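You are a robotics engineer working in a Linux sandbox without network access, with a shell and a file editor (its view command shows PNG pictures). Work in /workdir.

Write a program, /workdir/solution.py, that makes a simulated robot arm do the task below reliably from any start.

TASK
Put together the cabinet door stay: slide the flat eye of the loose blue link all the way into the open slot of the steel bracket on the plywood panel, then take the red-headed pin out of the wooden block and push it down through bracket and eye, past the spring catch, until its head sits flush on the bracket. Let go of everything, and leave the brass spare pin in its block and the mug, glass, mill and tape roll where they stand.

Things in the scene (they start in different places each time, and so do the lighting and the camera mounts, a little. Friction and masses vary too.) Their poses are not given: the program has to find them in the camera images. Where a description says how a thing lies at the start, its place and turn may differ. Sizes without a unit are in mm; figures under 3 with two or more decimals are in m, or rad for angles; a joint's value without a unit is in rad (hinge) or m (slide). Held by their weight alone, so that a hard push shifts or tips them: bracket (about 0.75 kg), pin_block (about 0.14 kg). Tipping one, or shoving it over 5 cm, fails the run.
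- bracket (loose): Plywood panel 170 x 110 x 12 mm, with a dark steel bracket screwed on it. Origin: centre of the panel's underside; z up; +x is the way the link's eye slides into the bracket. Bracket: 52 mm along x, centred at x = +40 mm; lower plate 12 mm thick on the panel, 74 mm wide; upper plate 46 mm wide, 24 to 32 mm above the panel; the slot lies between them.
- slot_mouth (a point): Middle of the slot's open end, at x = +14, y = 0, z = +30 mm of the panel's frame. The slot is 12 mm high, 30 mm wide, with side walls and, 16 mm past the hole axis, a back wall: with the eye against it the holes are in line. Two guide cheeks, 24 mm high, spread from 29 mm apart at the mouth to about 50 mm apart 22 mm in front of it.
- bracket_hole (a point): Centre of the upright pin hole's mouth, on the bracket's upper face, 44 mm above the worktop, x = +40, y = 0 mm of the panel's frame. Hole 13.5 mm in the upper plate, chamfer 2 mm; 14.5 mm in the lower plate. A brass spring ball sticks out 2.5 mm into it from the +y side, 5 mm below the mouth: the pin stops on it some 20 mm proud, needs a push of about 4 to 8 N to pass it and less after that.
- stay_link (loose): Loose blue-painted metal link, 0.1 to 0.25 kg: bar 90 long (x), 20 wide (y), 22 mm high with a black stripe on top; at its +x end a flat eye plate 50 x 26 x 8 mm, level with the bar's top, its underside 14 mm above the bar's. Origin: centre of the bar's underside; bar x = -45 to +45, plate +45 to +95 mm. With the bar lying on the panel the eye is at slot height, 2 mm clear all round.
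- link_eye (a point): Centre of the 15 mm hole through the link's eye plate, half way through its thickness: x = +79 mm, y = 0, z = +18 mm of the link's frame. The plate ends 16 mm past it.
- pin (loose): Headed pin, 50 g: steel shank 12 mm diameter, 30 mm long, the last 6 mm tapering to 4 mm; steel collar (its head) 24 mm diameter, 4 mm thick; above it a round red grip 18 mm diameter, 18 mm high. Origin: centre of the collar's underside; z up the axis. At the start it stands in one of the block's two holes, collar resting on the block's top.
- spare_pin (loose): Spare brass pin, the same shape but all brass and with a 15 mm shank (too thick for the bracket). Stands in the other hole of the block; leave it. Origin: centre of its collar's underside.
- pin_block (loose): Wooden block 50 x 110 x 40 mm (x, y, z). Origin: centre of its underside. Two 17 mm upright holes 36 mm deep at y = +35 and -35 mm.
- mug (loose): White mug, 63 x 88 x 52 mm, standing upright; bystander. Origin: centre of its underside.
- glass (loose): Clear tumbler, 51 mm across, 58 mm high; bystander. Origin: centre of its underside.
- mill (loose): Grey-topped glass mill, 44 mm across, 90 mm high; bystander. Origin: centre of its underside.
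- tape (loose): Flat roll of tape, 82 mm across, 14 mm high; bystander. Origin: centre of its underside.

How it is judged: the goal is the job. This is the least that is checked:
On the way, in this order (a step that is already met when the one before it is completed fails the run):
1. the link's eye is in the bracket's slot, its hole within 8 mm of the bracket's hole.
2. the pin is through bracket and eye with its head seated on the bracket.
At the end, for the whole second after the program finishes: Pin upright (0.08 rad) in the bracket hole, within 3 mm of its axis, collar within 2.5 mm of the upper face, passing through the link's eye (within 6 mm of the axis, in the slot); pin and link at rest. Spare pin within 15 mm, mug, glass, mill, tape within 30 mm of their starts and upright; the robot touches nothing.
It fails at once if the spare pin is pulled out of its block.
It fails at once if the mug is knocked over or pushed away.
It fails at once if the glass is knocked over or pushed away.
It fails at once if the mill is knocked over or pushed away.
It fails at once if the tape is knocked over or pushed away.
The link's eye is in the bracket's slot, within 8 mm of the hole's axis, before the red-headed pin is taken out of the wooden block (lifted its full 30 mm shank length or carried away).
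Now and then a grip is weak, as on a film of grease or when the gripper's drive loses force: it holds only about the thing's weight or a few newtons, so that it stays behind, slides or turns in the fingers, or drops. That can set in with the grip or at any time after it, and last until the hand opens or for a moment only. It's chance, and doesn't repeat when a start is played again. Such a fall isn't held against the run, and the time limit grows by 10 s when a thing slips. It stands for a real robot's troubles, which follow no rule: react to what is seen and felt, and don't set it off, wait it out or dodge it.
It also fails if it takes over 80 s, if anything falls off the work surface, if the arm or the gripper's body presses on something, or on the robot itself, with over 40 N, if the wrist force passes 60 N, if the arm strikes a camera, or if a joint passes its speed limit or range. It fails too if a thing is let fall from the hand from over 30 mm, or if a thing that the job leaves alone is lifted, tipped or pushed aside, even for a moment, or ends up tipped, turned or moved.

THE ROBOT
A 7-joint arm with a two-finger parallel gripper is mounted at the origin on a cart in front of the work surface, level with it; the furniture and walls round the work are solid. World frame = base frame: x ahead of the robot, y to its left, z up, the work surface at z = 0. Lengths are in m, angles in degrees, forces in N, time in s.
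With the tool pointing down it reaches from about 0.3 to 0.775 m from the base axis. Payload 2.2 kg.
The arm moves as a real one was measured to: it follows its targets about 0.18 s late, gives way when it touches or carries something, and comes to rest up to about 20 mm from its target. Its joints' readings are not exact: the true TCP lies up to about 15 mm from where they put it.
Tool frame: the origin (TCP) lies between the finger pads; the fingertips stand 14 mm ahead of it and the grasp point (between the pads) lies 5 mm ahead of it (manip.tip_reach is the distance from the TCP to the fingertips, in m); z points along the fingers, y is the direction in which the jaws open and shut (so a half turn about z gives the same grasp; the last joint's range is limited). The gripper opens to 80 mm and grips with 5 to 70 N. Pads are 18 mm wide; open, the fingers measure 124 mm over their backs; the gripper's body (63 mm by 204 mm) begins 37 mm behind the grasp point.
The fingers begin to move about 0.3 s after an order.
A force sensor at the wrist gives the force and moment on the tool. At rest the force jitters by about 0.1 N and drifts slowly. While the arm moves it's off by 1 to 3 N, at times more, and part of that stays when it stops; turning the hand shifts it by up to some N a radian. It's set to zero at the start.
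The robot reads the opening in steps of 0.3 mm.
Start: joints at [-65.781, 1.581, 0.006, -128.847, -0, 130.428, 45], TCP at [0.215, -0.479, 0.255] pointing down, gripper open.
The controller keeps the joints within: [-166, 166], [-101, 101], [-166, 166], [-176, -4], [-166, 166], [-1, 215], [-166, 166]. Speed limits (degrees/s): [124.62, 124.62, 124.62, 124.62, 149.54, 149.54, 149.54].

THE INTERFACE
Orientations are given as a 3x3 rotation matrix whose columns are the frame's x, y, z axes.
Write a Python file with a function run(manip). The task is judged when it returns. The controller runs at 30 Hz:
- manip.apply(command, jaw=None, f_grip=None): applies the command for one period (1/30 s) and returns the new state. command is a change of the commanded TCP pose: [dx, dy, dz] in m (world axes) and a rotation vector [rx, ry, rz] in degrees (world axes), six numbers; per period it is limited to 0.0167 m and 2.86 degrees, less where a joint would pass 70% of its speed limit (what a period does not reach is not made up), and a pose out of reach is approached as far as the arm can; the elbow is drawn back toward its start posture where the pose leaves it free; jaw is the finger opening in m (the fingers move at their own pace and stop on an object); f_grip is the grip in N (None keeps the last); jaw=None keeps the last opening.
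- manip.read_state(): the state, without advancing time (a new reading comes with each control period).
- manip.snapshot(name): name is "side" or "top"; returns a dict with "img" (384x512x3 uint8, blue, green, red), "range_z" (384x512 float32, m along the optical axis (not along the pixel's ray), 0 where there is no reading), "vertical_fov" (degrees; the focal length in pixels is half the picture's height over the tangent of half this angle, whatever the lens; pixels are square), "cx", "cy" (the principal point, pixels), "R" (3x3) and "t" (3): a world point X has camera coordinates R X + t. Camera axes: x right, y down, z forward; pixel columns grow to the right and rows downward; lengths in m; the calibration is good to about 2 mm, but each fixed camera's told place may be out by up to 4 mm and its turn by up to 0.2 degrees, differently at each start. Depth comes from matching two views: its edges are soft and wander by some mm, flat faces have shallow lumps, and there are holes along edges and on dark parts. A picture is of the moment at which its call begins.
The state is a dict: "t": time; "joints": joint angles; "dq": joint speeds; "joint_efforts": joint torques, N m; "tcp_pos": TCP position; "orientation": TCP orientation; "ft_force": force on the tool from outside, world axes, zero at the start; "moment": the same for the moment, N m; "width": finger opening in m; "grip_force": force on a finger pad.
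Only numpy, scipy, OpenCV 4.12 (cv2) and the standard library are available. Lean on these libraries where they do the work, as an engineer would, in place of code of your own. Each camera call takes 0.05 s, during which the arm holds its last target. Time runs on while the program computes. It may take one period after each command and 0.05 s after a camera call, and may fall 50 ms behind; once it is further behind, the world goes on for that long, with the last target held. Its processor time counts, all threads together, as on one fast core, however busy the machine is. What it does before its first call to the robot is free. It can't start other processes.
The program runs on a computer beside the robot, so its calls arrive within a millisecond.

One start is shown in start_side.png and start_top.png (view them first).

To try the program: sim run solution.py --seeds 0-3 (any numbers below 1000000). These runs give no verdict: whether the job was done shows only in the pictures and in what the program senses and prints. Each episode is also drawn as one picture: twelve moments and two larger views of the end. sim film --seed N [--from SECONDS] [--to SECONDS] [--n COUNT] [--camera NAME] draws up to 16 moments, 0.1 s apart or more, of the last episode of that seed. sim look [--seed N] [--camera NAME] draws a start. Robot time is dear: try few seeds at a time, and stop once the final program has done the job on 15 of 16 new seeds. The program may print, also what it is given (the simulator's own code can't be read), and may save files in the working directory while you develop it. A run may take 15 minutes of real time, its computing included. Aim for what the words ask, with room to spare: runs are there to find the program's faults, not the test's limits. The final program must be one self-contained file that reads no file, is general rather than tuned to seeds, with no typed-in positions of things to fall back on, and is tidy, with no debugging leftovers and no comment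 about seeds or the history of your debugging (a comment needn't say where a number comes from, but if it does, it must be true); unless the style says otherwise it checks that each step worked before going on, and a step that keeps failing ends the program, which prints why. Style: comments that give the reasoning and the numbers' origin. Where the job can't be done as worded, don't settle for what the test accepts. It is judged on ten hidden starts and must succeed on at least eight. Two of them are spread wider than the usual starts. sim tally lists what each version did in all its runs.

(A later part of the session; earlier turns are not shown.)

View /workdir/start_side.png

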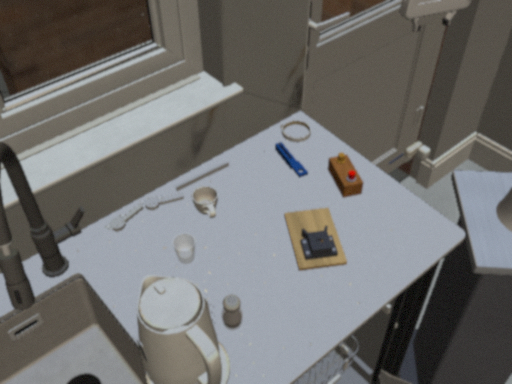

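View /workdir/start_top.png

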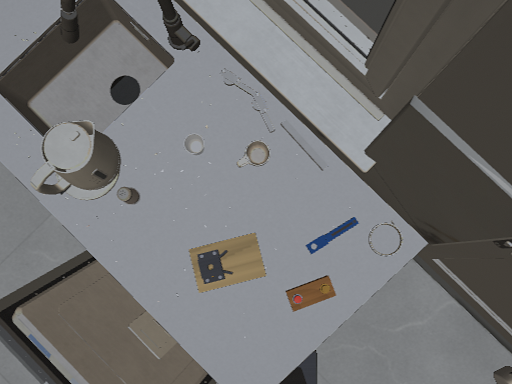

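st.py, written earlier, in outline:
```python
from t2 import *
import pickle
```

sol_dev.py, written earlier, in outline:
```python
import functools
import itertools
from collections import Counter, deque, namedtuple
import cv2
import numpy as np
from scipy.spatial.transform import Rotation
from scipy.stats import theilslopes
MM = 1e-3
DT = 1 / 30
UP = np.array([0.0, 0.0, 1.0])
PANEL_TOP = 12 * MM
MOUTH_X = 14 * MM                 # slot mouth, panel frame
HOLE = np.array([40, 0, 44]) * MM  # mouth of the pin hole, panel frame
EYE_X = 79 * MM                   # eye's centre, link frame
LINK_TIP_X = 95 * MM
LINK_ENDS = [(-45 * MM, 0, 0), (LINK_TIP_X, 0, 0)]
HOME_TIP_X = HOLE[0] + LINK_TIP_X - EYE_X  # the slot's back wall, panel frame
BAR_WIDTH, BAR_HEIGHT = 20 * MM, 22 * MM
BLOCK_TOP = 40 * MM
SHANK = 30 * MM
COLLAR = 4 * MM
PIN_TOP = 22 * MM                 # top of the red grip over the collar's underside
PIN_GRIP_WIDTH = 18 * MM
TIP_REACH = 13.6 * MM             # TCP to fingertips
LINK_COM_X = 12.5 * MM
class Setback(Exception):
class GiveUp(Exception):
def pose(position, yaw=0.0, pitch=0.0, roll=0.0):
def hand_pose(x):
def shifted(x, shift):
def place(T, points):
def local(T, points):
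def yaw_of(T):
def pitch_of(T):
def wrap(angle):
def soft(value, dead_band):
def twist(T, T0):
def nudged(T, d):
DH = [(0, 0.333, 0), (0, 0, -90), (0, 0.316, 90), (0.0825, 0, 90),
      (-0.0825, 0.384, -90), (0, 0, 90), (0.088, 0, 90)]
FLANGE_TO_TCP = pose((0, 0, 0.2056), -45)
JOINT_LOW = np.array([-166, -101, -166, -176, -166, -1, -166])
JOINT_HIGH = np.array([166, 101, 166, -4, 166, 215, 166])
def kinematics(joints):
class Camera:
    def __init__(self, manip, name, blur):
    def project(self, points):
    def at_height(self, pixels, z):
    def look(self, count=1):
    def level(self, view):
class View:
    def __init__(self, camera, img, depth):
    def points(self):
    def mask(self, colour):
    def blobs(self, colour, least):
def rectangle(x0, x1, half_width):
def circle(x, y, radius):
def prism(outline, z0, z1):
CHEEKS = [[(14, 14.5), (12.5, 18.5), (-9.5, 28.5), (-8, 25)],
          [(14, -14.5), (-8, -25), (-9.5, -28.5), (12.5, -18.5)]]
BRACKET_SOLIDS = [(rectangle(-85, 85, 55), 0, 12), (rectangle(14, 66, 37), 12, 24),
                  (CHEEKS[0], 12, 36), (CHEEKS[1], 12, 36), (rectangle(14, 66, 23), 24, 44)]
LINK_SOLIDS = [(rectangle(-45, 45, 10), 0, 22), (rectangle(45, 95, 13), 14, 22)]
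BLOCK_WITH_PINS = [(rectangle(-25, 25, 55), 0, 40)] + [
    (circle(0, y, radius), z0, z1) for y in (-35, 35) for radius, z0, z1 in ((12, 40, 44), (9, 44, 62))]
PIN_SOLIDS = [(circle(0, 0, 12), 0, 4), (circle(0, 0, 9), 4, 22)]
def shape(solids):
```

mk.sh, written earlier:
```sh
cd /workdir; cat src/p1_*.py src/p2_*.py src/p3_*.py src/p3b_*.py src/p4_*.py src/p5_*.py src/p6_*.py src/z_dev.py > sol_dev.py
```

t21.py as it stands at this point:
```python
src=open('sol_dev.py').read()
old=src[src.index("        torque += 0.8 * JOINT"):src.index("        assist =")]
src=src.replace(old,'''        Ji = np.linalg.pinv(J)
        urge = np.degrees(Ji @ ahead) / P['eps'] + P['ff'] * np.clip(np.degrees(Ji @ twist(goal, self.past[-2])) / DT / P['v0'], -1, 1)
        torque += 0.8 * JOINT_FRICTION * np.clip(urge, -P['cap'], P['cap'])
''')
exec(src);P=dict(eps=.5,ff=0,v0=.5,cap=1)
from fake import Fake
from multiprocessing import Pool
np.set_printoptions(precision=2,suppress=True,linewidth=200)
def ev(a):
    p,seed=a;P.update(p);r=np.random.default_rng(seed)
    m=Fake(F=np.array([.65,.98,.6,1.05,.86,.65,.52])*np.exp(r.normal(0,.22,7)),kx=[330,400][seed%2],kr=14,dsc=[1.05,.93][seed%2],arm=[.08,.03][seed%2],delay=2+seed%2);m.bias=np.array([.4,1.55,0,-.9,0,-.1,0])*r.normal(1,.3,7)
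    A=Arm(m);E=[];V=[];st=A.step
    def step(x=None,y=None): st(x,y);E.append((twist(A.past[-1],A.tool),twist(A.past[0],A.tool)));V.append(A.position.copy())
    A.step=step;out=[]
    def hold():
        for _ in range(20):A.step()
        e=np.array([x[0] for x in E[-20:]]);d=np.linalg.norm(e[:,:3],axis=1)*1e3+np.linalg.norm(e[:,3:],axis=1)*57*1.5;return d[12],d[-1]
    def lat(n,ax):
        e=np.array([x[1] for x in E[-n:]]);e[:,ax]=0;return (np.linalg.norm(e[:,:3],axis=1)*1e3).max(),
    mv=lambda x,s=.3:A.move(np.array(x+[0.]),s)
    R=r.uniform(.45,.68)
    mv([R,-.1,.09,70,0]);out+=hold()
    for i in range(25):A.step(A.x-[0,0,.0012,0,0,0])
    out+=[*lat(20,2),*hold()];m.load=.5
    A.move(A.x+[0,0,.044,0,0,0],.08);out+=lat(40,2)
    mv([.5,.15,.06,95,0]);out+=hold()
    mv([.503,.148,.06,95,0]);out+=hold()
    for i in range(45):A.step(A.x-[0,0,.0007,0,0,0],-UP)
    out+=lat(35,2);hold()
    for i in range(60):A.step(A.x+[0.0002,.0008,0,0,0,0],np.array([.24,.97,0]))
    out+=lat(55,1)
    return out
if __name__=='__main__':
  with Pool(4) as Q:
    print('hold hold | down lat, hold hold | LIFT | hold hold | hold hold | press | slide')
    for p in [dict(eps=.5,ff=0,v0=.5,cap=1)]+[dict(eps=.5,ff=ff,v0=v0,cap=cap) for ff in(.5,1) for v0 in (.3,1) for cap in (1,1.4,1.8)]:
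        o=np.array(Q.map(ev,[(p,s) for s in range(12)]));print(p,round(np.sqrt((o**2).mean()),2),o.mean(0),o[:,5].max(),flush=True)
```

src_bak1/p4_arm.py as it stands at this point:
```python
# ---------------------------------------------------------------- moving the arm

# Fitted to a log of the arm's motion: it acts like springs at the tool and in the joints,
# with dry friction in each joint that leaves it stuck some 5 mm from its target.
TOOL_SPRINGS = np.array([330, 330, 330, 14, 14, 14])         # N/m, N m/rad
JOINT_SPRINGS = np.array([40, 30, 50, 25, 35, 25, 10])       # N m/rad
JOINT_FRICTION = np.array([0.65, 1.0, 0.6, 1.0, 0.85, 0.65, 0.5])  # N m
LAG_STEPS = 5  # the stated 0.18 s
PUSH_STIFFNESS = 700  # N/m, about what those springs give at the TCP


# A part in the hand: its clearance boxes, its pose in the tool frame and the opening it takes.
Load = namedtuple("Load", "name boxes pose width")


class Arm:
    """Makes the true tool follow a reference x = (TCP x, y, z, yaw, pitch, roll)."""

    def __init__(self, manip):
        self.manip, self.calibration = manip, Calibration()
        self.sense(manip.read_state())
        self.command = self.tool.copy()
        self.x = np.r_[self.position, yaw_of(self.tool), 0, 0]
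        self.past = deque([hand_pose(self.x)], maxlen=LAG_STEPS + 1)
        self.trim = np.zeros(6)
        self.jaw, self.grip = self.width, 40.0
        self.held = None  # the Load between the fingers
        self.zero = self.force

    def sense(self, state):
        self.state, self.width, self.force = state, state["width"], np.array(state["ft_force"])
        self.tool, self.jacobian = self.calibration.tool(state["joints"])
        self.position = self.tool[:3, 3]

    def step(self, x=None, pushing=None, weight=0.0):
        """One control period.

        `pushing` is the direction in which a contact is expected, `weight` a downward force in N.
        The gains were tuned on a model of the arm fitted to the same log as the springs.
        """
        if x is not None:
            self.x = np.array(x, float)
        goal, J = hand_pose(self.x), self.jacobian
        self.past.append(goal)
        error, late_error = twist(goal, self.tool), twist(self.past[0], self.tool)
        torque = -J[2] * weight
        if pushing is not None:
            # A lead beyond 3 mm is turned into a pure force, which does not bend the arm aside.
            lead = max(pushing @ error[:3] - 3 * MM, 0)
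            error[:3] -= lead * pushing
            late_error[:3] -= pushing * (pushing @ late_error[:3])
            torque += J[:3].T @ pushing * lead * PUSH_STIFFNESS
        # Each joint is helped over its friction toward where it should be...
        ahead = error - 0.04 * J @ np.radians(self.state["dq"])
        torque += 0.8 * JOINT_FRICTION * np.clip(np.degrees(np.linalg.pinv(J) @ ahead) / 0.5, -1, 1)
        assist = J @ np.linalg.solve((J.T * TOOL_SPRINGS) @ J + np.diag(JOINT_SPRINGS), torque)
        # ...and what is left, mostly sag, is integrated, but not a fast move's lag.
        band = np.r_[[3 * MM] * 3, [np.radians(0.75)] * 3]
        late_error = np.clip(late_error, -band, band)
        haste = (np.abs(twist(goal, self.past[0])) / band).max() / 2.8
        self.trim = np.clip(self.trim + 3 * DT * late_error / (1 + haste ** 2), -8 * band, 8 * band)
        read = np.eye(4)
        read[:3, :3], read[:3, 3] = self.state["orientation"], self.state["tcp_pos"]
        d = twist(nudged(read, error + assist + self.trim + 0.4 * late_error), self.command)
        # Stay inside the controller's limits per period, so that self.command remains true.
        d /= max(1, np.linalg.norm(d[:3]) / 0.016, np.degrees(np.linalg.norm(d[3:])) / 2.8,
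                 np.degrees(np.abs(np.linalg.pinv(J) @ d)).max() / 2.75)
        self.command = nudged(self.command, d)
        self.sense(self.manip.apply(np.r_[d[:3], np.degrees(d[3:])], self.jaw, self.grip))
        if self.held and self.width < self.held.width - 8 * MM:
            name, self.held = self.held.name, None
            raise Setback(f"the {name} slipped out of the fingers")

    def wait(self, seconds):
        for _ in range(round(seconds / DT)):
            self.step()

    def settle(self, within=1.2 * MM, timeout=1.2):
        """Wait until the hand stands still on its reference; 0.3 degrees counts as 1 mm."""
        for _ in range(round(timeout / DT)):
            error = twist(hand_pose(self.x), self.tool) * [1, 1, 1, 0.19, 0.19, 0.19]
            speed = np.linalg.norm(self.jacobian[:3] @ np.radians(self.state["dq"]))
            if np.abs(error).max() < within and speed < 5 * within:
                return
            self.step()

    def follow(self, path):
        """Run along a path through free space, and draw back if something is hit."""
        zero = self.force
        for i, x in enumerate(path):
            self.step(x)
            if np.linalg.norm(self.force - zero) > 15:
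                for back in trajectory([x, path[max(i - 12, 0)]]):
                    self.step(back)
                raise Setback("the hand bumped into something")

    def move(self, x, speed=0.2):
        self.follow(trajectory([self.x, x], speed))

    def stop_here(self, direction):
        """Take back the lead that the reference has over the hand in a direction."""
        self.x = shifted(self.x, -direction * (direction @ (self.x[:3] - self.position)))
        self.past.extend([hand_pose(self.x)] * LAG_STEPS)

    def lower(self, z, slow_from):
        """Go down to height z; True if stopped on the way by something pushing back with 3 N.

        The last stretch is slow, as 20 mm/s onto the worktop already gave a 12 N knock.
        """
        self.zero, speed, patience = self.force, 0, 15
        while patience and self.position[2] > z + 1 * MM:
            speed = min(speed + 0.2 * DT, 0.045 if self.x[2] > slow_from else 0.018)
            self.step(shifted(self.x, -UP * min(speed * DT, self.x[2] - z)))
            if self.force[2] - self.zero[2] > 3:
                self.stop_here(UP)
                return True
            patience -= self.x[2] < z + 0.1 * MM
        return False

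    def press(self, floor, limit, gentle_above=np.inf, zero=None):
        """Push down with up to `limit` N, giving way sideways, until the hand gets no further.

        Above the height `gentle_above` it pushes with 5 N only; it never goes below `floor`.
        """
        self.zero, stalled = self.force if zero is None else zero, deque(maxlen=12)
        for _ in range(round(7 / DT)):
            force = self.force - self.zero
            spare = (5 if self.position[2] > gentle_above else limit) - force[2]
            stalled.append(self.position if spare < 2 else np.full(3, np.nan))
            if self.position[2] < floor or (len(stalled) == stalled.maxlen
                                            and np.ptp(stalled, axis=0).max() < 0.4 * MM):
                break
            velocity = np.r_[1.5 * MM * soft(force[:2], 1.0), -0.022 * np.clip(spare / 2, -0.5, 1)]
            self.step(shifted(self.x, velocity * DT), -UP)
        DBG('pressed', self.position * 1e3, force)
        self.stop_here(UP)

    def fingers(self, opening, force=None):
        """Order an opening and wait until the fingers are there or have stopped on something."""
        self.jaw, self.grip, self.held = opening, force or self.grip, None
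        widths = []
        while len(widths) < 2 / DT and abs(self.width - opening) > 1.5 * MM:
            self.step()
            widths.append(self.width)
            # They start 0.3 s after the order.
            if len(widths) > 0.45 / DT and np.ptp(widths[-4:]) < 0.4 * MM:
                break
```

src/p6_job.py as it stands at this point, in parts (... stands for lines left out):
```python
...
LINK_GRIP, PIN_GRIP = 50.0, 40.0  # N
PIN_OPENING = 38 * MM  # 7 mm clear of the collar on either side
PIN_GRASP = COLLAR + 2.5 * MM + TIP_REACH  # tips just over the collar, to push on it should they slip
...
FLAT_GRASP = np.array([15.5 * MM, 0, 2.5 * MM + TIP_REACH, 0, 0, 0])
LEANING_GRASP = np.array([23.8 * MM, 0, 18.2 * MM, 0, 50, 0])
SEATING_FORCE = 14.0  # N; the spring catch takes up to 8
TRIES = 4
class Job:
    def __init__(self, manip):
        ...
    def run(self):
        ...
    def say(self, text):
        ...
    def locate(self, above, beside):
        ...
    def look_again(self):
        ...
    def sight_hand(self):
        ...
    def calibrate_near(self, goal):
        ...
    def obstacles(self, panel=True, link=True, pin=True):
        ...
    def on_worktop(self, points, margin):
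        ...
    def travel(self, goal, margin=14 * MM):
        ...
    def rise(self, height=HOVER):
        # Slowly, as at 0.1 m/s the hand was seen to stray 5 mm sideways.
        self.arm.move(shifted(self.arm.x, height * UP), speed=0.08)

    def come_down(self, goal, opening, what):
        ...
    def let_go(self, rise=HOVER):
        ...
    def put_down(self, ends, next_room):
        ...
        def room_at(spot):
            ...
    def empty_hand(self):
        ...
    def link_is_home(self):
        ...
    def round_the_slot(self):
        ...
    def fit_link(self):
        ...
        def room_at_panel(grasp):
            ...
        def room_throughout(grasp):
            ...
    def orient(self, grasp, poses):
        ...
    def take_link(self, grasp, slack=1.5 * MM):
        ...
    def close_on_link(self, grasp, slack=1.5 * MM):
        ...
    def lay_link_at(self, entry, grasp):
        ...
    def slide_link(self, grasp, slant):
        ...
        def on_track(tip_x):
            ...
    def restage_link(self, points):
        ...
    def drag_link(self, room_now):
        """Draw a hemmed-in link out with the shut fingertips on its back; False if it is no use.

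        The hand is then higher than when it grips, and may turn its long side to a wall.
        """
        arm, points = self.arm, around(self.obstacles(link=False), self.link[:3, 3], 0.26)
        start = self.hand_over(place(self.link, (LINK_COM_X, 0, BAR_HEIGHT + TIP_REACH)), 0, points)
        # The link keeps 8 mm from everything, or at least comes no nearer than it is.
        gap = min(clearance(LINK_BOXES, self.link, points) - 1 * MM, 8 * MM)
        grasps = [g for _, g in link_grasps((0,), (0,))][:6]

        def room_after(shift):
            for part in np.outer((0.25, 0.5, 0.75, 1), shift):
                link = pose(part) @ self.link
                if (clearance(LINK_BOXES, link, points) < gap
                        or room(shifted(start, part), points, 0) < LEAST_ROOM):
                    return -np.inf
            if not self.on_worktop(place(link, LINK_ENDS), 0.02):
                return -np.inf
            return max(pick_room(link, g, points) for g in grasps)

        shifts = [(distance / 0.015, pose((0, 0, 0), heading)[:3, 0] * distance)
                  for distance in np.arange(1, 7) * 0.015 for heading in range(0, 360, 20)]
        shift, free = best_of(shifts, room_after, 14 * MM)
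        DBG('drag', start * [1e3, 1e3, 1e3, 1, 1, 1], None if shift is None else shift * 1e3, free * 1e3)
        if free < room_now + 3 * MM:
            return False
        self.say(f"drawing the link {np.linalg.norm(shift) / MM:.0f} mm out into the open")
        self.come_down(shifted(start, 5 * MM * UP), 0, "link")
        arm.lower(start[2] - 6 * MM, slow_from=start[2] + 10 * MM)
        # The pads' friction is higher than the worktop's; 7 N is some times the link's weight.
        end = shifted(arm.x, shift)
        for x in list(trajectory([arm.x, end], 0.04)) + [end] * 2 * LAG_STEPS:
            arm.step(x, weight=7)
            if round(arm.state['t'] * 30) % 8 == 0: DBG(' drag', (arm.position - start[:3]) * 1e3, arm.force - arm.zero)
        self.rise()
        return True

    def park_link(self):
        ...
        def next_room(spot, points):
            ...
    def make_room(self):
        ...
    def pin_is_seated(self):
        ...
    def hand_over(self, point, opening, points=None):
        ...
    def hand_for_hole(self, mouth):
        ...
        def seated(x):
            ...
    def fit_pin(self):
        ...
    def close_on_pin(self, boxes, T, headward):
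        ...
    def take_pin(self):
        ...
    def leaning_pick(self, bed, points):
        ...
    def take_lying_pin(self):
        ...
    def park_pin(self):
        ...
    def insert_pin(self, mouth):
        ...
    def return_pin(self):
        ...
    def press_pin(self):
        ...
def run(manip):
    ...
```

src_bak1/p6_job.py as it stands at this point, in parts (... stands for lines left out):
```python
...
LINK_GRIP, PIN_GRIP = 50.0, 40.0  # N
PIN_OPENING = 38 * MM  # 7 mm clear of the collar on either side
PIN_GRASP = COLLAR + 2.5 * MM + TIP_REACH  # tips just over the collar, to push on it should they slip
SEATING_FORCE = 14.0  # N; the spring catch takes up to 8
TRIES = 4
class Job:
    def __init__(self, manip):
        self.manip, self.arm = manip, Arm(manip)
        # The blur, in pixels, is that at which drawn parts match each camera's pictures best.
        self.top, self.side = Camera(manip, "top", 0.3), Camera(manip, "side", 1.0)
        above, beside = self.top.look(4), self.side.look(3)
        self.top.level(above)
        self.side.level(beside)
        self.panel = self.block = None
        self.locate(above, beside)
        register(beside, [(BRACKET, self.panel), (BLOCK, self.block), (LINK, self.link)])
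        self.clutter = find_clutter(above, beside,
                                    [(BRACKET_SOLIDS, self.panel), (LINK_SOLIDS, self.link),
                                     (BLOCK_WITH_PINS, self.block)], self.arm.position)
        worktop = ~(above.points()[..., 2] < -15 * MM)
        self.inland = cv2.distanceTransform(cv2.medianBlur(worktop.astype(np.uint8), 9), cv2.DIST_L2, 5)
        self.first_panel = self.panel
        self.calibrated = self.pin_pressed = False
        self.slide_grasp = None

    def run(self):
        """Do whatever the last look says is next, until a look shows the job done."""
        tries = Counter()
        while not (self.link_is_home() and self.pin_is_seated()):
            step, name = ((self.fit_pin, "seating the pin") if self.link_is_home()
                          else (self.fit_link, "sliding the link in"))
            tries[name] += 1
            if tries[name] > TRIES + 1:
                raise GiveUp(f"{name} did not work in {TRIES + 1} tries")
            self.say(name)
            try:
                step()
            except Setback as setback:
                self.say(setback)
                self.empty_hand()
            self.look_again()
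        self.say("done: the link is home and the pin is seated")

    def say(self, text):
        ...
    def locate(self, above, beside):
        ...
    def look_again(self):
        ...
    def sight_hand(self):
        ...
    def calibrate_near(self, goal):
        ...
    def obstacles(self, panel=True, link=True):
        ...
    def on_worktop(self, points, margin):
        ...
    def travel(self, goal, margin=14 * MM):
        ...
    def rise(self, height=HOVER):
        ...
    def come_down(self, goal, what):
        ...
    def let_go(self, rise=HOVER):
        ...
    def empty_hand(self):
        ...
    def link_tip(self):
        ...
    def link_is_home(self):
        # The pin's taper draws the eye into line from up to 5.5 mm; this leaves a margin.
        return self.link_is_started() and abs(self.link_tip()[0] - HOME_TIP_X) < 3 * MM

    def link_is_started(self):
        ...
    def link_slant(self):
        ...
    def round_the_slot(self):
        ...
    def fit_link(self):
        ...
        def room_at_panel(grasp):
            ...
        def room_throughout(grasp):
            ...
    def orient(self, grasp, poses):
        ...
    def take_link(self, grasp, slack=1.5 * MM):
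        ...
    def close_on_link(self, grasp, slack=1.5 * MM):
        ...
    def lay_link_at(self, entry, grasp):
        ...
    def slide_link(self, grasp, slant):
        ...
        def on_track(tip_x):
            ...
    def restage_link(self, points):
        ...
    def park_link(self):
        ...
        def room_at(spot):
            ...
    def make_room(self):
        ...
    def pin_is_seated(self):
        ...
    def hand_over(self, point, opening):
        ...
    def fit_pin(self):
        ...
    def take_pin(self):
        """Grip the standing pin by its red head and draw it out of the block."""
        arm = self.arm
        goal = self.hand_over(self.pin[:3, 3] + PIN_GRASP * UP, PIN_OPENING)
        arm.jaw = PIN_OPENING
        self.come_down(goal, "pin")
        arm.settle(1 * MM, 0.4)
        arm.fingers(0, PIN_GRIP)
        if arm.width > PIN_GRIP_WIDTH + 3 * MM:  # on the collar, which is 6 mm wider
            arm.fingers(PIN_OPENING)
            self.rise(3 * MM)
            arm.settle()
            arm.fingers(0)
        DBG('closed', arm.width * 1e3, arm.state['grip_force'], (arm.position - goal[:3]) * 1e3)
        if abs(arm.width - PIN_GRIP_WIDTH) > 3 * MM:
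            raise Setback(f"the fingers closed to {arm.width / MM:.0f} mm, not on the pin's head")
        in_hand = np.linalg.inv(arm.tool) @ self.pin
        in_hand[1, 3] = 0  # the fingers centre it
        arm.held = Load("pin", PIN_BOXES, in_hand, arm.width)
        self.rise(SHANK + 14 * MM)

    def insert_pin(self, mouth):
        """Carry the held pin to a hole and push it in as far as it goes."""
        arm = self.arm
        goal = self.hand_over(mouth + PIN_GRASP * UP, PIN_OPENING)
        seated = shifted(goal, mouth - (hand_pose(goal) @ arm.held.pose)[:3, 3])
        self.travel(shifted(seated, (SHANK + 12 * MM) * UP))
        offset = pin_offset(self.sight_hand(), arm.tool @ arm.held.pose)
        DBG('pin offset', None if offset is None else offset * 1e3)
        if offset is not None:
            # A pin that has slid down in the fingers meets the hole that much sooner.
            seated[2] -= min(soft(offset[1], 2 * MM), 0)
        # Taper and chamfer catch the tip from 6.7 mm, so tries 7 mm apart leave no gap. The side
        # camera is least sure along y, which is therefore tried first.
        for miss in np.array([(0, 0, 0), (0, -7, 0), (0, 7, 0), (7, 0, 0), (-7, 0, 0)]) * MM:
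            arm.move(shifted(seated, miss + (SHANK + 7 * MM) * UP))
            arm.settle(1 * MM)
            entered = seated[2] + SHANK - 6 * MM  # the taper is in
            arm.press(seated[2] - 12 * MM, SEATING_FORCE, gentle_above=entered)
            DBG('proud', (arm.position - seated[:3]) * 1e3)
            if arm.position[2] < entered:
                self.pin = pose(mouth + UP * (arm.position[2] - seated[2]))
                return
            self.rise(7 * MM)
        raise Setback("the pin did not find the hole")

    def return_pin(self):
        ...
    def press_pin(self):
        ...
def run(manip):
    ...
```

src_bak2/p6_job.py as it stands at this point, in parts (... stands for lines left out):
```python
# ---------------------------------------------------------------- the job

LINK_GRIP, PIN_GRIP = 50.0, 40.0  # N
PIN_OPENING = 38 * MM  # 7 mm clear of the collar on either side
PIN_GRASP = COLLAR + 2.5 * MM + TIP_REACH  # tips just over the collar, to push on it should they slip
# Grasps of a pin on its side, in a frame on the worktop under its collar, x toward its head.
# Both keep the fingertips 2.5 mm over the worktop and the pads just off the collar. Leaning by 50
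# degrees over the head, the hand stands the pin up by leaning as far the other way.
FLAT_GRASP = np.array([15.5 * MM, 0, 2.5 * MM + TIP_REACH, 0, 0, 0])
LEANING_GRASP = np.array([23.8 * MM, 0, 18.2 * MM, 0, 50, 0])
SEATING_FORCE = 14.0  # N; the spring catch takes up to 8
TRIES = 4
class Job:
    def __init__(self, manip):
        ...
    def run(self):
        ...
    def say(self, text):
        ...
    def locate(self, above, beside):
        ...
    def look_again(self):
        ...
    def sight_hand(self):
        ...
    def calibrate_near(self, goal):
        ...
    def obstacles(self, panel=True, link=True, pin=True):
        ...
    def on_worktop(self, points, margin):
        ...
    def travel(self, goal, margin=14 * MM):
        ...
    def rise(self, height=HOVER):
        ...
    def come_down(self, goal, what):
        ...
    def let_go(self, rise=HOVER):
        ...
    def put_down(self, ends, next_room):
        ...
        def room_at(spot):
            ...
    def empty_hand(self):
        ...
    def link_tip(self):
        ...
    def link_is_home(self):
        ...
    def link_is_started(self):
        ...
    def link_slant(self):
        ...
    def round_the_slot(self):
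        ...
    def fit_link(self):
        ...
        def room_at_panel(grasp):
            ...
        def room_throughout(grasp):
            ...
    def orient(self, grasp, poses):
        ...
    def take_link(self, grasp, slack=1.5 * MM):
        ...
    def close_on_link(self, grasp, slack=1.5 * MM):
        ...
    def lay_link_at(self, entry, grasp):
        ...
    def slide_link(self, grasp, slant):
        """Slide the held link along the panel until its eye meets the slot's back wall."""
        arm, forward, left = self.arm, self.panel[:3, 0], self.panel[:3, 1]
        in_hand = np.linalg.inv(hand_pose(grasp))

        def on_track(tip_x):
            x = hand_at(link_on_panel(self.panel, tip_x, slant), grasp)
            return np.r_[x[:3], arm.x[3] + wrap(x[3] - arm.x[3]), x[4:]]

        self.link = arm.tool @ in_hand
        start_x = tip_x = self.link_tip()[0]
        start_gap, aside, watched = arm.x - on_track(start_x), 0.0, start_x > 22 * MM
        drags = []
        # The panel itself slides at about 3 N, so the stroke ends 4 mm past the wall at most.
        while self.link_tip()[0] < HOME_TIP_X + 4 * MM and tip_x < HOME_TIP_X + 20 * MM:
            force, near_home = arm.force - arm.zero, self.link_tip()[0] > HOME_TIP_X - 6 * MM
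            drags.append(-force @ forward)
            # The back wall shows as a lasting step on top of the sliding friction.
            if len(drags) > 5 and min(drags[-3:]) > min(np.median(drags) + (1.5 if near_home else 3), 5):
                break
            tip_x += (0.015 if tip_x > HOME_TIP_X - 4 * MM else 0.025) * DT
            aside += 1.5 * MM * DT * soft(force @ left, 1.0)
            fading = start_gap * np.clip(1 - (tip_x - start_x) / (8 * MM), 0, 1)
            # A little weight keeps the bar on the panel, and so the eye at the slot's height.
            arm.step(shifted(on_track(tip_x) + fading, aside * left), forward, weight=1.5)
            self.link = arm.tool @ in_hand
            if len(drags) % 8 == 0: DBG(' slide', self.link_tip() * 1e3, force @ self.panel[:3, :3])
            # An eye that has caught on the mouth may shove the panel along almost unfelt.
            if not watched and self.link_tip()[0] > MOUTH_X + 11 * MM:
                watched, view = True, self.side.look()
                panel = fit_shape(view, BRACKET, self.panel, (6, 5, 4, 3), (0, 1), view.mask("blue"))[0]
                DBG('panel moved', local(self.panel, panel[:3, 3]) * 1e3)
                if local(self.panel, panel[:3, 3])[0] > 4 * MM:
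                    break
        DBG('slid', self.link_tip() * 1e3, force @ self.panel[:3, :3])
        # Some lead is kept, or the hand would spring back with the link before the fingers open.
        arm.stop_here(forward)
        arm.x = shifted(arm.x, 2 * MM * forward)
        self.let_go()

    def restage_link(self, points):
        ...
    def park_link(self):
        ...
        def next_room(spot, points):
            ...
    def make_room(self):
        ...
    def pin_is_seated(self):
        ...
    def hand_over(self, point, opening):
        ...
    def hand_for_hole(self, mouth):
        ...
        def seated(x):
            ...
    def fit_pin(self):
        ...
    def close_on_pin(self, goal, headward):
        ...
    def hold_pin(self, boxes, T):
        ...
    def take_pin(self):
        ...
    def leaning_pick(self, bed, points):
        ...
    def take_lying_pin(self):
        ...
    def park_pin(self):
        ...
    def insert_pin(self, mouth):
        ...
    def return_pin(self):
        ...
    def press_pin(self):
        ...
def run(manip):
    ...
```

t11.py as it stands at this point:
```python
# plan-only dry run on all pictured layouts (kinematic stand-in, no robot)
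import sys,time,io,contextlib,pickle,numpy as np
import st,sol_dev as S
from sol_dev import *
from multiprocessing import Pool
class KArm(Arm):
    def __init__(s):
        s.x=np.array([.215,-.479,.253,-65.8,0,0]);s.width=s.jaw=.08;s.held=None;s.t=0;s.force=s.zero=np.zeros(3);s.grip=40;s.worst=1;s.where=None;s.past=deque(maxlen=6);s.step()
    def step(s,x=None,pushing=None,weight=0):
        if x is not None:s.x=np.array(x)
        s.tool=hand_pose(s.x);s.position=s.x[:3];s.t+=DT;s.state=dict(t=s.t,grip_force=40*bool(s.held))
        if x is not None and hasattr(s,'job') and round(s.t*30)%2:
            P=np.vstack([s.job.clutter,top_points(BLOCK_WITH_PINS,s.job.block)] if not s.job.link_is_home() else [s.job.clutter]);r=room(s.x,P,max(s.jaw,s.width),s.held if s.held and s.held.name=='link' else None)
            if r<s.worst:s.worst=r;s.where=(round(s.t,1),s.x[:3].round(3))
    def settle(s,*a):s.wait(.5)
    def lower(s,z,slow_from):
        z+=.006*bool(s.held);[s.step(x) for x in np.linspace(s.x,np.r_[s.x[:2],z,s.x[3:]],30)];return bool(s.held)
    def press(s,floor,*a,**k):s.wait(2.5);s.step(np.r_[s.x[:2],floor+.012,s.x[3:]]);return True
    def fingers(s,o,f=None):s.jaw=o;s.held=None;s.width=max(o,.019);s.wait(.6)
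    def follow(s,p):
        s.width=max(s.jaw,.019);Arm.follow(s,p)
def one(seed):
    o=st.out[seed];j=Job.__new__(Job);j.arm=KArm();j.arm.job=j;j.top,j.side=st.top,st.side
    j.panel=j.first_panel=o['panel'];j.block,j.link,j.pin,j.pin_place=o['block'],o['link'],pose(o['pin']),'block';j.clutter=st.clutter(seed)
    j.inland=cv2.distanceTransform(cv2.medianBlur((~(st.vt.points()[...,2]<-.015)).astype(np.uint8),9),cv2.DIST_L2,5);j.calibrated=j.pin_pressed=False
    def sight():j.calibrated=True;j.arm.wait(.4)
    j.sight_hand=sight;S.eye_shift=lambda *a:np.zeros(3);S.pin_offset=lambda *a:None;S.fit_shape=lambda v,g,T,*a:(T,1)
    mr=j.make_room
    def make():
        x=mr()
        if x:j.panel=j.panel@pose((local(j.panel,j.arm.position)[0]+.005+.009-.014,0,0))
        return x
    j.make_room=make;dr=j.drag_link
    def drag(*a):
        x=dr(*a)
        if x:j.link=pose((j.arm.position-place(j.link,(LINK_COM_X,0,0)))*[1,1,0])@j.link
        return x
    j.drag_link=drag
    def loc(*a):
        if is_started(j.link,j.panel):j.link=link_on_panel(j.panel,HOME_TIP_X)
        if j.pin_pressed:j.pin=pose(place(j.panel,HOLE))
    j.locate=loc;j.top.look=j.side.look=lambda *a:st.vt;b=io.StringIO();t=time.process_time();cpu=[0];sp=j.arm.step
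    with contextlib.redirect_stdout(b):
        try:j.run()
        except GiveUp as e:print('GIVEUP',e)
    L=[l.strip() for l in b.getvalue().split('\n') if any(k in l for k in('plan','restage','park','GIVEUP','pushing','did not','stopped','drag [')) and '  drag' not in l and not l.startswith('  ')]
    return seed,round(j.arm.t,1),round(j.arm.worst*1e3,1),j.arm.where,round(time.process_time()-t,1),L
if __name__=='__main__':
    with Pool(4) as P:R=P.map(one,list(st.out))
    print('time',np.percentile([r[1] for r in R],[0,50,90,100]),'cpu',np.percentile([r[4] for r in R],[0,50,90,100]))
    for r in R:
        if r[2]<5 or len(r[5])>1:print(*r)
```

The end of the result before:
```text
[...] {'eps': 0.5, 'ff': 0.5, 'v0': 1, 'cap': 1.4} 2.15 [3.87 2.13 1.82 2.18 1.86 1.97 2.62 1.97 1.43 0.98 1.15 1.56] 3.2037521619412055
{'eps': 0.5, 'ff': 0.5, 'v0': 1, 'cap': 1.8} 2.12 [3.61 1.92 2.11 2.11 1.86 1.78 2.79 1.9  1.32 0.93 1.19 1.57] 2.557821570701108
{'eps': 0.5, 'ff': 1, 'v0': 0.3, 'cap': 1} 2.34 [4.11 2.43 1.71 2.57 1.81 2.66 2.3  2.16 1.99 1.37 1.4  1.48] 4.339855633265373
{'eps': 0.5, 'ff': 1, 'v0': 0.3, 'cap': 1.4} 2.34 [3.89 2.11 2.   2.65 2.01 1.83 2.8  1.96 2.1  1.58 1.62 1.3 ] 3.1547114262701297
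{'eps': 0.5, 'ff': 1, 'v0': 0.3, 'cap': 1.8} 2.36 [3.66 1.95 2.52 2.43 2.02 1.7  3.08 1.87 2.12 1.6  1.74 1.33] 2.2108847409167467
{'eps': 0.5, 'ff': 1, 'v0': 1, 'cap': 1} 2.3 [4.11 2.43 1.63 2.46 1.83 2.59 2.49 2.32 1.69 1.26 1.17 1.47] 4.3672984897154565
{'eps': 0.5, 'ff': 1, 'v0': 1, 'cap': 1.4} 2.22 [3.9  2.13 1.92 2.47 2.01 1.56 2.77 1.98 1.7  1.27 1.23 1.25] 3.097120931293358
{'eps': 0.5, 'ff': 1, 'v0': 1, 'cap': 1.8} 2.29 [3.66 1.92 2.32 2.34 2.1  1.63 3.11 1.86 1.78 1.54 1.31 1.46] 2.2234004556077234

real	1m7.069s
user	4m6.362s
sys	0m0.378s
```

```bash
cd /workdir && python - <<'E'
s=open('t21.py').read()
s=s.replace("""        urge = np.degrees(Ji @ ahead) / P['eps'] + P['ff'] * np.clip(np.degrees(Ji @ twist(goal, self.past[-2])) / DT / P['v0'], -1, 1)
        torque += 0.8 * JOINT_FRICTION * np.clip(urge, -P['cap'], P['cap'])
""","""        torque += 0.8 * JOINT_FRICTION * np.clip(np.degrees(Ji @ ahead) / .5, -1, 1)
        d = twist(goal, self.past[-2])
        if d[2] > 0 and np.abs(d[:2]).max() < 1e-6:
            torque += P['ff'] * JOINT_FRICTION * np.clip(np.degrees(Ji @ d) / DT / P['v0'], -1, 1)
""").replace("[dict(eps=.5,ff=ff,v0=v0,cap=cap) for ff in(.5,1) for v0 in (.3,1) for cap in (1,1.4,1.8)]","[dict(ff=ff,v0=v0) for ff in(.4,.7,1) for v0 in (.3,1)]").replace("o[:,5].max()","o[:,5].max().round(1)")
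open('t22.py','w').write(s)
E
python t22.py
```

```text
hold hold | down lat, hold hold | LIFT | hold hold | hold hold | press | slide
{'eps': 0.5, 'ff': 0, 'v0': 0.5, 'cap': 1} 2.28 [4.08 2.44 1.78 1.81 1.61 3.03 2.5  2.22 1.25 1.02 1.56 1.58] 4.4
{'ff': 0.4, 'v0': 0.3} 2.16 [4.08 2.44 1.78 1.81 1.61 2.1  2.32 2.04 1.38 1.   1.71 1.54] 3.3
{'ff': 0.4, 'v0': 1} 2.18 [4.08 2.44 1.78 1.81 1.61 2.1  2.39 2.13 1.37 1.05 1.7  1.55] 3.3
{'ff': 0.7, 'v0': 0.3} 2.14 [4.08 2.44 1.78 1.81 1.61 1.66 2.4  2.12 1.25 0.88 1.82 1.48] 2.5
{'ff': 0.7, 'v0': 1} 2.14 [4.08 2.44 1.78 1.81 1.61 1.62 2.4  2.2  1.31 0.89 1.78 1.5 ] 2.4
{'ff': 1, 'v0': 0.3} 2.2 [4.08 2.44 1.78 1.81 1.61 1.64 2.68 2.34 1.23 0.99 2.   1.37] 2.0
{'ff': 1, 'v0': 1} 2.19 [4.08 2.44 1.78 1.81 1.61 1.7  2.61 2.34 1.26 0.96 1.91 1.42] 2.2
```

```bash
cd /workdir && cat > t23.py <<'E'
import st
from sol_dev import *
G=[]
for s,o in st.out.items():
    P=top_points(BLOCK_WITH_PINS[:1],o['block'])*[1,1,0];Lk=top_points(LINK_SOLIDS,o['link'])*[1,1,0]
    G.append((clearance([box(-85,85,-55,55,-50,50)],o['panel'],P)*1e3,clearance([box(-85,85,-55,55,-50,50)],o['panel'],Lk)*1e3,clearance([box(-25,25,-55,55,-50,50)],o['block'],Lk)*1e3,*o['panel'][:2,3]*1e3,yaw_of(o['panel']),*o['block'][:2,3]*1e3,*o['link'][:2,3]*1e3))
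print(np.percentile(G,[0,2,10,50,90,98,100],axis=0));print(st.top.pose[:3,3],st.side.pose[:3,3])
E
python t23.py; cat t2.py | head -30; sim --help 2>&1 | head -30
```

```text
0.06967806816101074 6153
[[  30.99   -2.01    9.26  449.33   41.85   61.46  424.53 -243.6   483.36 -269.13]
 [  35.55   13.24   27.12  458.19   69.69   62.08  426.83 -218.82  490.72 -227.29]
 [  58.66   45.07   31.67  496.85   97.19   65.45  435.21 -164.6   518.84 -176.75]
 [ 135.06  129.1    73.94  589.69  200.35   87.66  486.71  -75.85  595.65  -75.86]
 [ 247.63  257.66  135.4   662.03  274.02  111.89  569.72    6.4   666.73    9.2 ]
 [ 317.47  309.24  171.1   681.27  287.29  116.98  589.45   39.12  708.64   37.9 ]
 [ 381.84  328.43  211.77  701.72  320.95  117.34  618.64   46.21  717.51   39.19]]
[0.55 0.05 1.37] [0.55 0.97 0.98]
from t1 import *
from scipy.optimize import least_squares
panel,block=find_woodwork(vt)
px,z=vt.blobs('blue',100)[0];T,l,w=outline_pose(top,px,.02)
link=min([fit_shape(vt,LINK,T@pose((0,0,0),a)@pose((-.025,0,0))) for a in(0,180)],key=lambda r:r[1])[0]
parts=[(BRACKET,panel),(BLOCK,block),(LINK,link)];register(vs,parts)
if __name__=='__main__':
 for g,T in parts: print(pr(fit_shape(vs,g,T)[0])-pr(T))
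 for k in range(1,8):
    m.k=k;s=shots[k]['s'];T,J,F=kinematics(s['joints']);v=side.look(3);X=v.points().reshape(-1,3);X=X[np.isfinite(X[:,0])]
    W=F[5]@np.array([[1,0,0,.088],[0,0,-1,0],[0,1,0,0],[0,0,0,1]]) # link-6 fixed frame on axis 7
    P=local(W,X);cam=local(W,side.pose[:3,3]);out=[]
    for z0,z1 in((-.055,-.02),(-.02,.015),(.045,.07),(.07,.09)):
        c=np.array([0,0,.043]);Q=P[(P[:,2]>z0)&(P[:,2]<z1)]
        for it in range(4):
            d=Q[:,:2]-c[:2];r=np.linalg.norm(d,axis=1);cs=d@cam[:2]/np.linalg.norm(cam[:2])/r
            mm=(abs(r-c[2])<[.015,.008,.004,.003][it])&(cs>.55)
            if z0<.02: mm&=d[:,0]>-.015
            c=least_squares(lambda c:np.r_[np.linalg.norm(Q[mm,:2]-c[:2],axis=1)-c[2],3*(c[2]-.043)],c).x
        out.append(np.r_[W[:3,:2]@c[:2],c[2]][[0,1,3]]*1e3)
    v=top.look(3);X=v.points();P=local(W,X);rr=np.hypot(P[...,0],P[...,1]);g=(v.img/top.white).mean(2)
    mm=(rr<.045)&(P[...,2]<-.045)&(P[...,2]>-.1)&(g<.6)
    n,l,st,ce=cv2.connectedComponentsWithStats(mm.astype(np.uint8));j=1+st[1:,4].argmax();mm=l==j
    Q=P[mm];A=np.c_[Q[:,:2],np.ones(len(Q))];cc=np.linalg.lstsq(A,Q[:,2],rcond=None)[0]
    print(k,(T[:3,3]*1e3).round(),round(yaw_of(T)),*out,'cap',mm.sum(),(W[:3,:3]@np.r_[Q[:,:2].mean(0),0])[:2]*1e3,Q.mean(0)*1e3,cc)
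usage: sim [-h] {run,look,film,tally} ...

positional arguments:
  {run,look,film,tally}

options:
  -h, --help            show this help message and exit
```

```bash
cd /workdir && python - <<'E'
def sub(f,a,b):
    s=open(f).read(); assert s.count(a)==1,(f,a,s.count(a)); open(f,'w').write(s.replace(a,b))
sub('src/p4_arm.py','''        # Each joint is helped over its friction toward where it should be...
        ahead = error - 0.04 * J @ np.radians(self.state["dq"])
        torque += 0.8 * JOINT_FRICTION * np.clip(np.degrees(np.linalg.pinv(J) @ ahead) / 0.5, -1, 1)
''','''        elif velocity[2] > 0 and np.abs(velocity[:2]).max() < 0.1 * MM:
            # Going straight up the elbow has little to turn and would stick, so that the hand
            # strays 4 mm outward. Each joint is therefore urged on from the start.
            torque += 0.7 * JOINT_FRICTION * np.clip(to_joints @ velocity, -1, 1)
        # Each joint is helped over its friction toward where it should be...
        ahead = error - 0.04 * J @ np.radians(self.state["dq"])
        torque += 0.8 * JOINT_FRICTION * np.clip(to_joints @ ahead / 0.5, -1, 1)
''')
sub('src/p4_arm.py','''        goal, J = hand_pose(self.x), self.jacobian
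        self.past.append(goal)
''','''        goal, J = hand_pose(self.x), self.jacobian
        to_joints = np.degrees(np.linalg.pinv(J))
        velocity = twist(goal, self.past[-1]) / DT
        self.past.append(goal)
''')
sub('src/p4_arm.py',"np.degrees(np.abs(np.linalg.pinv(J) @ d)).max() / 2.75","np.abs(to_joints @ d).max() / 2.75")
sub('src/p6_job.py',"        # Slowly, as at 0.1 m/s the hand was seen to stray 5 mm sideways.\n","        # Slowly, because the hand keeps to its line better and things are near.\n")
sub('src/p6_job.py','''        # The pin's taper draws the eye into line from up to 5.5 mm; this leaves a margin.
        return (is_started(self.link, self.panel)
                and tip_of(self.link, self.panel)[0] > HOME_TIP_X - 3 * MM)
''','''        # The pin's taper draws the eye into line from 5.5 mm, and the view is good to a pixel,
        # 2.5 mm. If a second push leaves the link looking a little short, the view is at fault.
        short = HOME_TIP_X - tip_of(self.link, self.panel)[0]
        return is_started(self.link, self.panel) and short < (5 if self.pushed_twice else 3) * MM
''')
sub('src/p6_job.py',"self.calibrated = self.pin_pressed = False","self.calibrated = self.pushed_twice = self.pin_pressed = False")
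sub('src/p6_job.py',"        drags = []\n","        drags, self.pushed_twice = [], start_x > HOME_TIP_X - 5 * MM\n")
sub('src/p6_job.py',"            self.rise(SHANK + 14 * MM)\n","            self.rise(PIN_LIFT)\n")
sub('src/p6_job.py',"self.travel(shifted(seated, (SHANK + 12 * MM) * UP))","self.travel(shifted(seated, PIN_LIFT * UP))")
sub('src/p6_job.py',"# Grasps of a pin on its side,","PIN_LIFT = SHANK + 18 * MM  # clear of a hole even if the whole red grip has slid through the fingers\n# Grasps of a pin on its side,")
sub('src/p6_job.py',"""        # The pads' friction is higher than the worktop's; 7 N is some times the link's weight.
""","""        # The fingertips hold it better than the worktop does: it was measured to slide at 2.5 N.
""")
sub('src/p6_job.py',"TRIES = 4\n","TRIES = 4       # for a sighting or a grip\nSTEP_TRIES = 6  # for a whole step, moves that make room for it included; more would not fit in the time\n")
sub('src/p6_job.py',"""            if tries[name] > TRIES + 1:
                raise GiveUp(f"{name} did not work in {TRIES + 1} tries")""","""            if tries[name] > STEP_TRIES:
                raise GiveUp(f"{name} did not work in {STEP_TRIES} tries")""")
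sub('t11.py',"j.calibrated=j.pin_pressed=False","j.calibrated=j.pin_pressed=j.pushed_twice=False")
E
sh mk.sh; cat > t24.py <<'E'
import st
from sol_dev import *
R=[(round(np.linalg.norm(place(o['panel'],HOLE)[:2]),3),round(np.linalg.norm(o['link'][:2,3]),3),round(np.linalg.norm(o['pin'][:2]),3),s) for s,o in st.out.items()]
for i in range(3):q=sorted(R,key=lambda r:r[i]);print([(float(r[i]),r[3]) for r in q[:3]+q[-5:]])
E
python t24.py
cat > t25.py <<'E'
# dry run on synthetic layouts spread 1.4 times wider
import t11,st,numpy as np,copy
from t11 import *
base=dict(st.out);cl=st.clutter;inl=cv2.distanceTransform(cv2.medianBlur((~(st.vt.points()[...,2]<-.015)).astype(np.uint8),9),cv2.DIST_L2,5)
mean={k:np.mean([o[k][:2,3] for o in base.values()],0) for k in('panel','block','link')}
r=np.random.default_rng(1);keys=list(base);new={};CL={}
def on(P):
    c,w=st.top.project(P*[1,1,0]).round().astype(int).T;return inl[w.clip(0,383),c.clip(0,511)].min()>4
while len(new)<160:
    s=r.choice(keys);o={};C=cl(s)
    for k in mean:
        T=base[r.choice(keys)][k];y=yaw_of(T)
        if k=='panel':y=89+(y-89)*1.5
        o[k]=pose(np.r_[mean[k]+(T[:2,3]-mean[k])*1.5,0],y)
    o['pin']=place(o['block'],(0,r.choice([-.035,.035]),.04))
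    P={k:top_points(so,o[k]) for k,so in(('panel',BRACKET_SOLIDS),('block',BLOCK_WITH_PINS),('link',LINK_SOLIDS))}
    B=dict(panel=[box(-85,85,-55,55,-50,300)],block=[box(-25,25,-55,55,-50,300)],link=[box(-45,95,-13,13,-50,300)])
    if not all(on(p) for p in P.values()):continue
    if max(np.linalg.norm(p[:2]) for p in(place(o['panel'],HOLE),o['link'][:3,3],o['pin']))>.76:continue
    if min(clearance(B[k],o[k],np.vstack([C]+[P[m] for m in P if m!=k])) for k in P)<.012:continue
    CL[len(new)]=C;new[len(new)]=o
st.out=new;st.clutter=lambda s:CL[s]
def safe(s):
    try:return one(s)
    except Exception as e:
        import traceback;return s,0,-99,None,0,[traceback.format_exc()[-400:]]
with Pool(4) as Q:R=Q.map(safe,list(new))
print('time',np.percentile([r[1] for r in R],[0,50,90,100]),'cpu',np.percentile([r[4] for r in R],[0,50,90,100]),'extra',np.mean([len(r[5])>1 for r in R]))
for x in R:
    if x[2]<2 or x[1]>52 or any('GIVEUP' in l for l in x[5]):print(*x,[np.r_[new[x[0]][k][:2,3]*1e3,yaw_of(new[x[0]][k])].round() for k in mean])
E
python t25.py
```

```text
0.05602717399597168 6153
[(0.451, 53), (0.481, 20), (0.517, 78), (0.712, 81), (0.714, 14), (0.716, 28), (0.718, 47), (0.723, 58)]
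[(0.487, 34), (0.487, 95), (0.489, 114), (0.702, 83), (0.71, 1), (0.713, 44), (0.714, 96), (0.719, 25)]
[(0.426, 62), (0.431, 41), (0.431, 72), (0.611, 12), (0.611, 15), (0.613, 117), (0.635, 82), (0.641, 11)]
0.055967092514038086 6153
time [ 0.   35.5  47.81 57.7 ] cpu [0.2 0.9 1.9 4.5] extra 0.1875
12 56.3 -0.4 (8.8, array([ 0.64, -0.12,  0.03])) 3.9 ['plan [ 10.    0.   21.3   0.  -32.    0. ] -1.0 0 23.5', 'restage [36.   22.   20.86  0.   20.    0.  ] -15.2', 'drag [ 654.98 -210.2    35.6   -39.85    0.      0.  ] [-15.63  88.63  -0.  ] 0.3', 'plan [10.    0.   25.86  0.   20.    0.  ] 1.0 0 23.5', 'restage [36.   0.  18.6  0.   0.   0. ] 10.6', 'park [633.95 -62.84  64.37] 28.8', 'plan [ 0.   0.  23.6  0.   0.   0. ] 9.6 0 23.5'] [array([703., 185.,  89.]), array([ 552., -138., -172.]), array([ 650., -221.,   64.])]
51 32.9 -3.0 (19.9, array([ 0.69, -0.16,  0.06])) 0.9 ['plan [ 0.   0.  18.6  0.   0.   0. ] 15.5 0 1000.0'] [array([541.,  42.,  88.]), array([ 680., -124., -170.]), array([ 454., -191.,   98.])]
74 47.8 1.5 (15.4, array([ 0.67, -0.09,  0.06])) 3.5 ['plan [ 10.  -22.   26.3   0.  -32.    0. ] 1.6 0 1000.0', 'restage [-36.  -22.   21.3   0.  -32.    0. ] 11.1', 'park [ 675.32  -88.19 -113.09] 14.2', 'plan [ 0.   0.  18.6  0.   0.   0. ] 9.2 0 1000.0'] [array([459., 244.,  51.]), array([ 542.,  -63., -151.]), array([ 696., -132., -113.])]
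91 36.5 -3.0 (22.9, array([ 0.69, -0.16,  0.06])) 0.7 ['plan [ 0.   0.  23.6  0.   0.   0. ] 9.6 0 30.5'] [array([603., 154., 131.]), array([ 680., -124., -170.]), array([582.,  24.,   2.])]
126 0.0 1000.0 None 0.2 ['plan [36.    0.   20.86  0.   20.    0.  ] -7.6 0 69.8', 'GIVEUP there is no room for the hand beside the bracket'] [array([554., 332., 130.]), array([ 401., -107., -164.]), array([ 530.,   42., -172.])]
128 0.0 1000.0 None 0.3 ['plan [-36.    0.   21.3   0.  -32.    0. ] -2.8 0 1000.0', 'GIVEUP there is no room for the hand beside the bracket'] [array([553., 316., 121.]), array([ 416.,   35., -167.]), array([ 524., -267.,   62.])]
153 57.7 3.6 (8.4, array([ 0.68, -0.06,  0.03])) 3.7 ['plan [24.   0.  18.6  0.   0.   0. ] -4.0 0 1000.0', 'restage [ 36.   -22.    20.86   0.    20.     0.  ] -2.1', 'drag [ 711.39 -114.54   35.6   -36.46    0.      0.  ] [-30.    51.96  -0.  ] 17.4', 'plan [ 0.   0.  18.6  0.   0.   0. ] 15.5 0 1000.0', 'restage [10.   0.  18.6  0.   0.   0. ] 16.8', 'park [ 690.92  -54.49 -169.71] 24.3', 'plan [ 0.   0.  18.6  0.   0.   0. ] 15.5 0 1000.0'] [array([596., 215.,  52.]), array([ 438.,  -10., -169.]), array([ 721., -106., -140.])]
```

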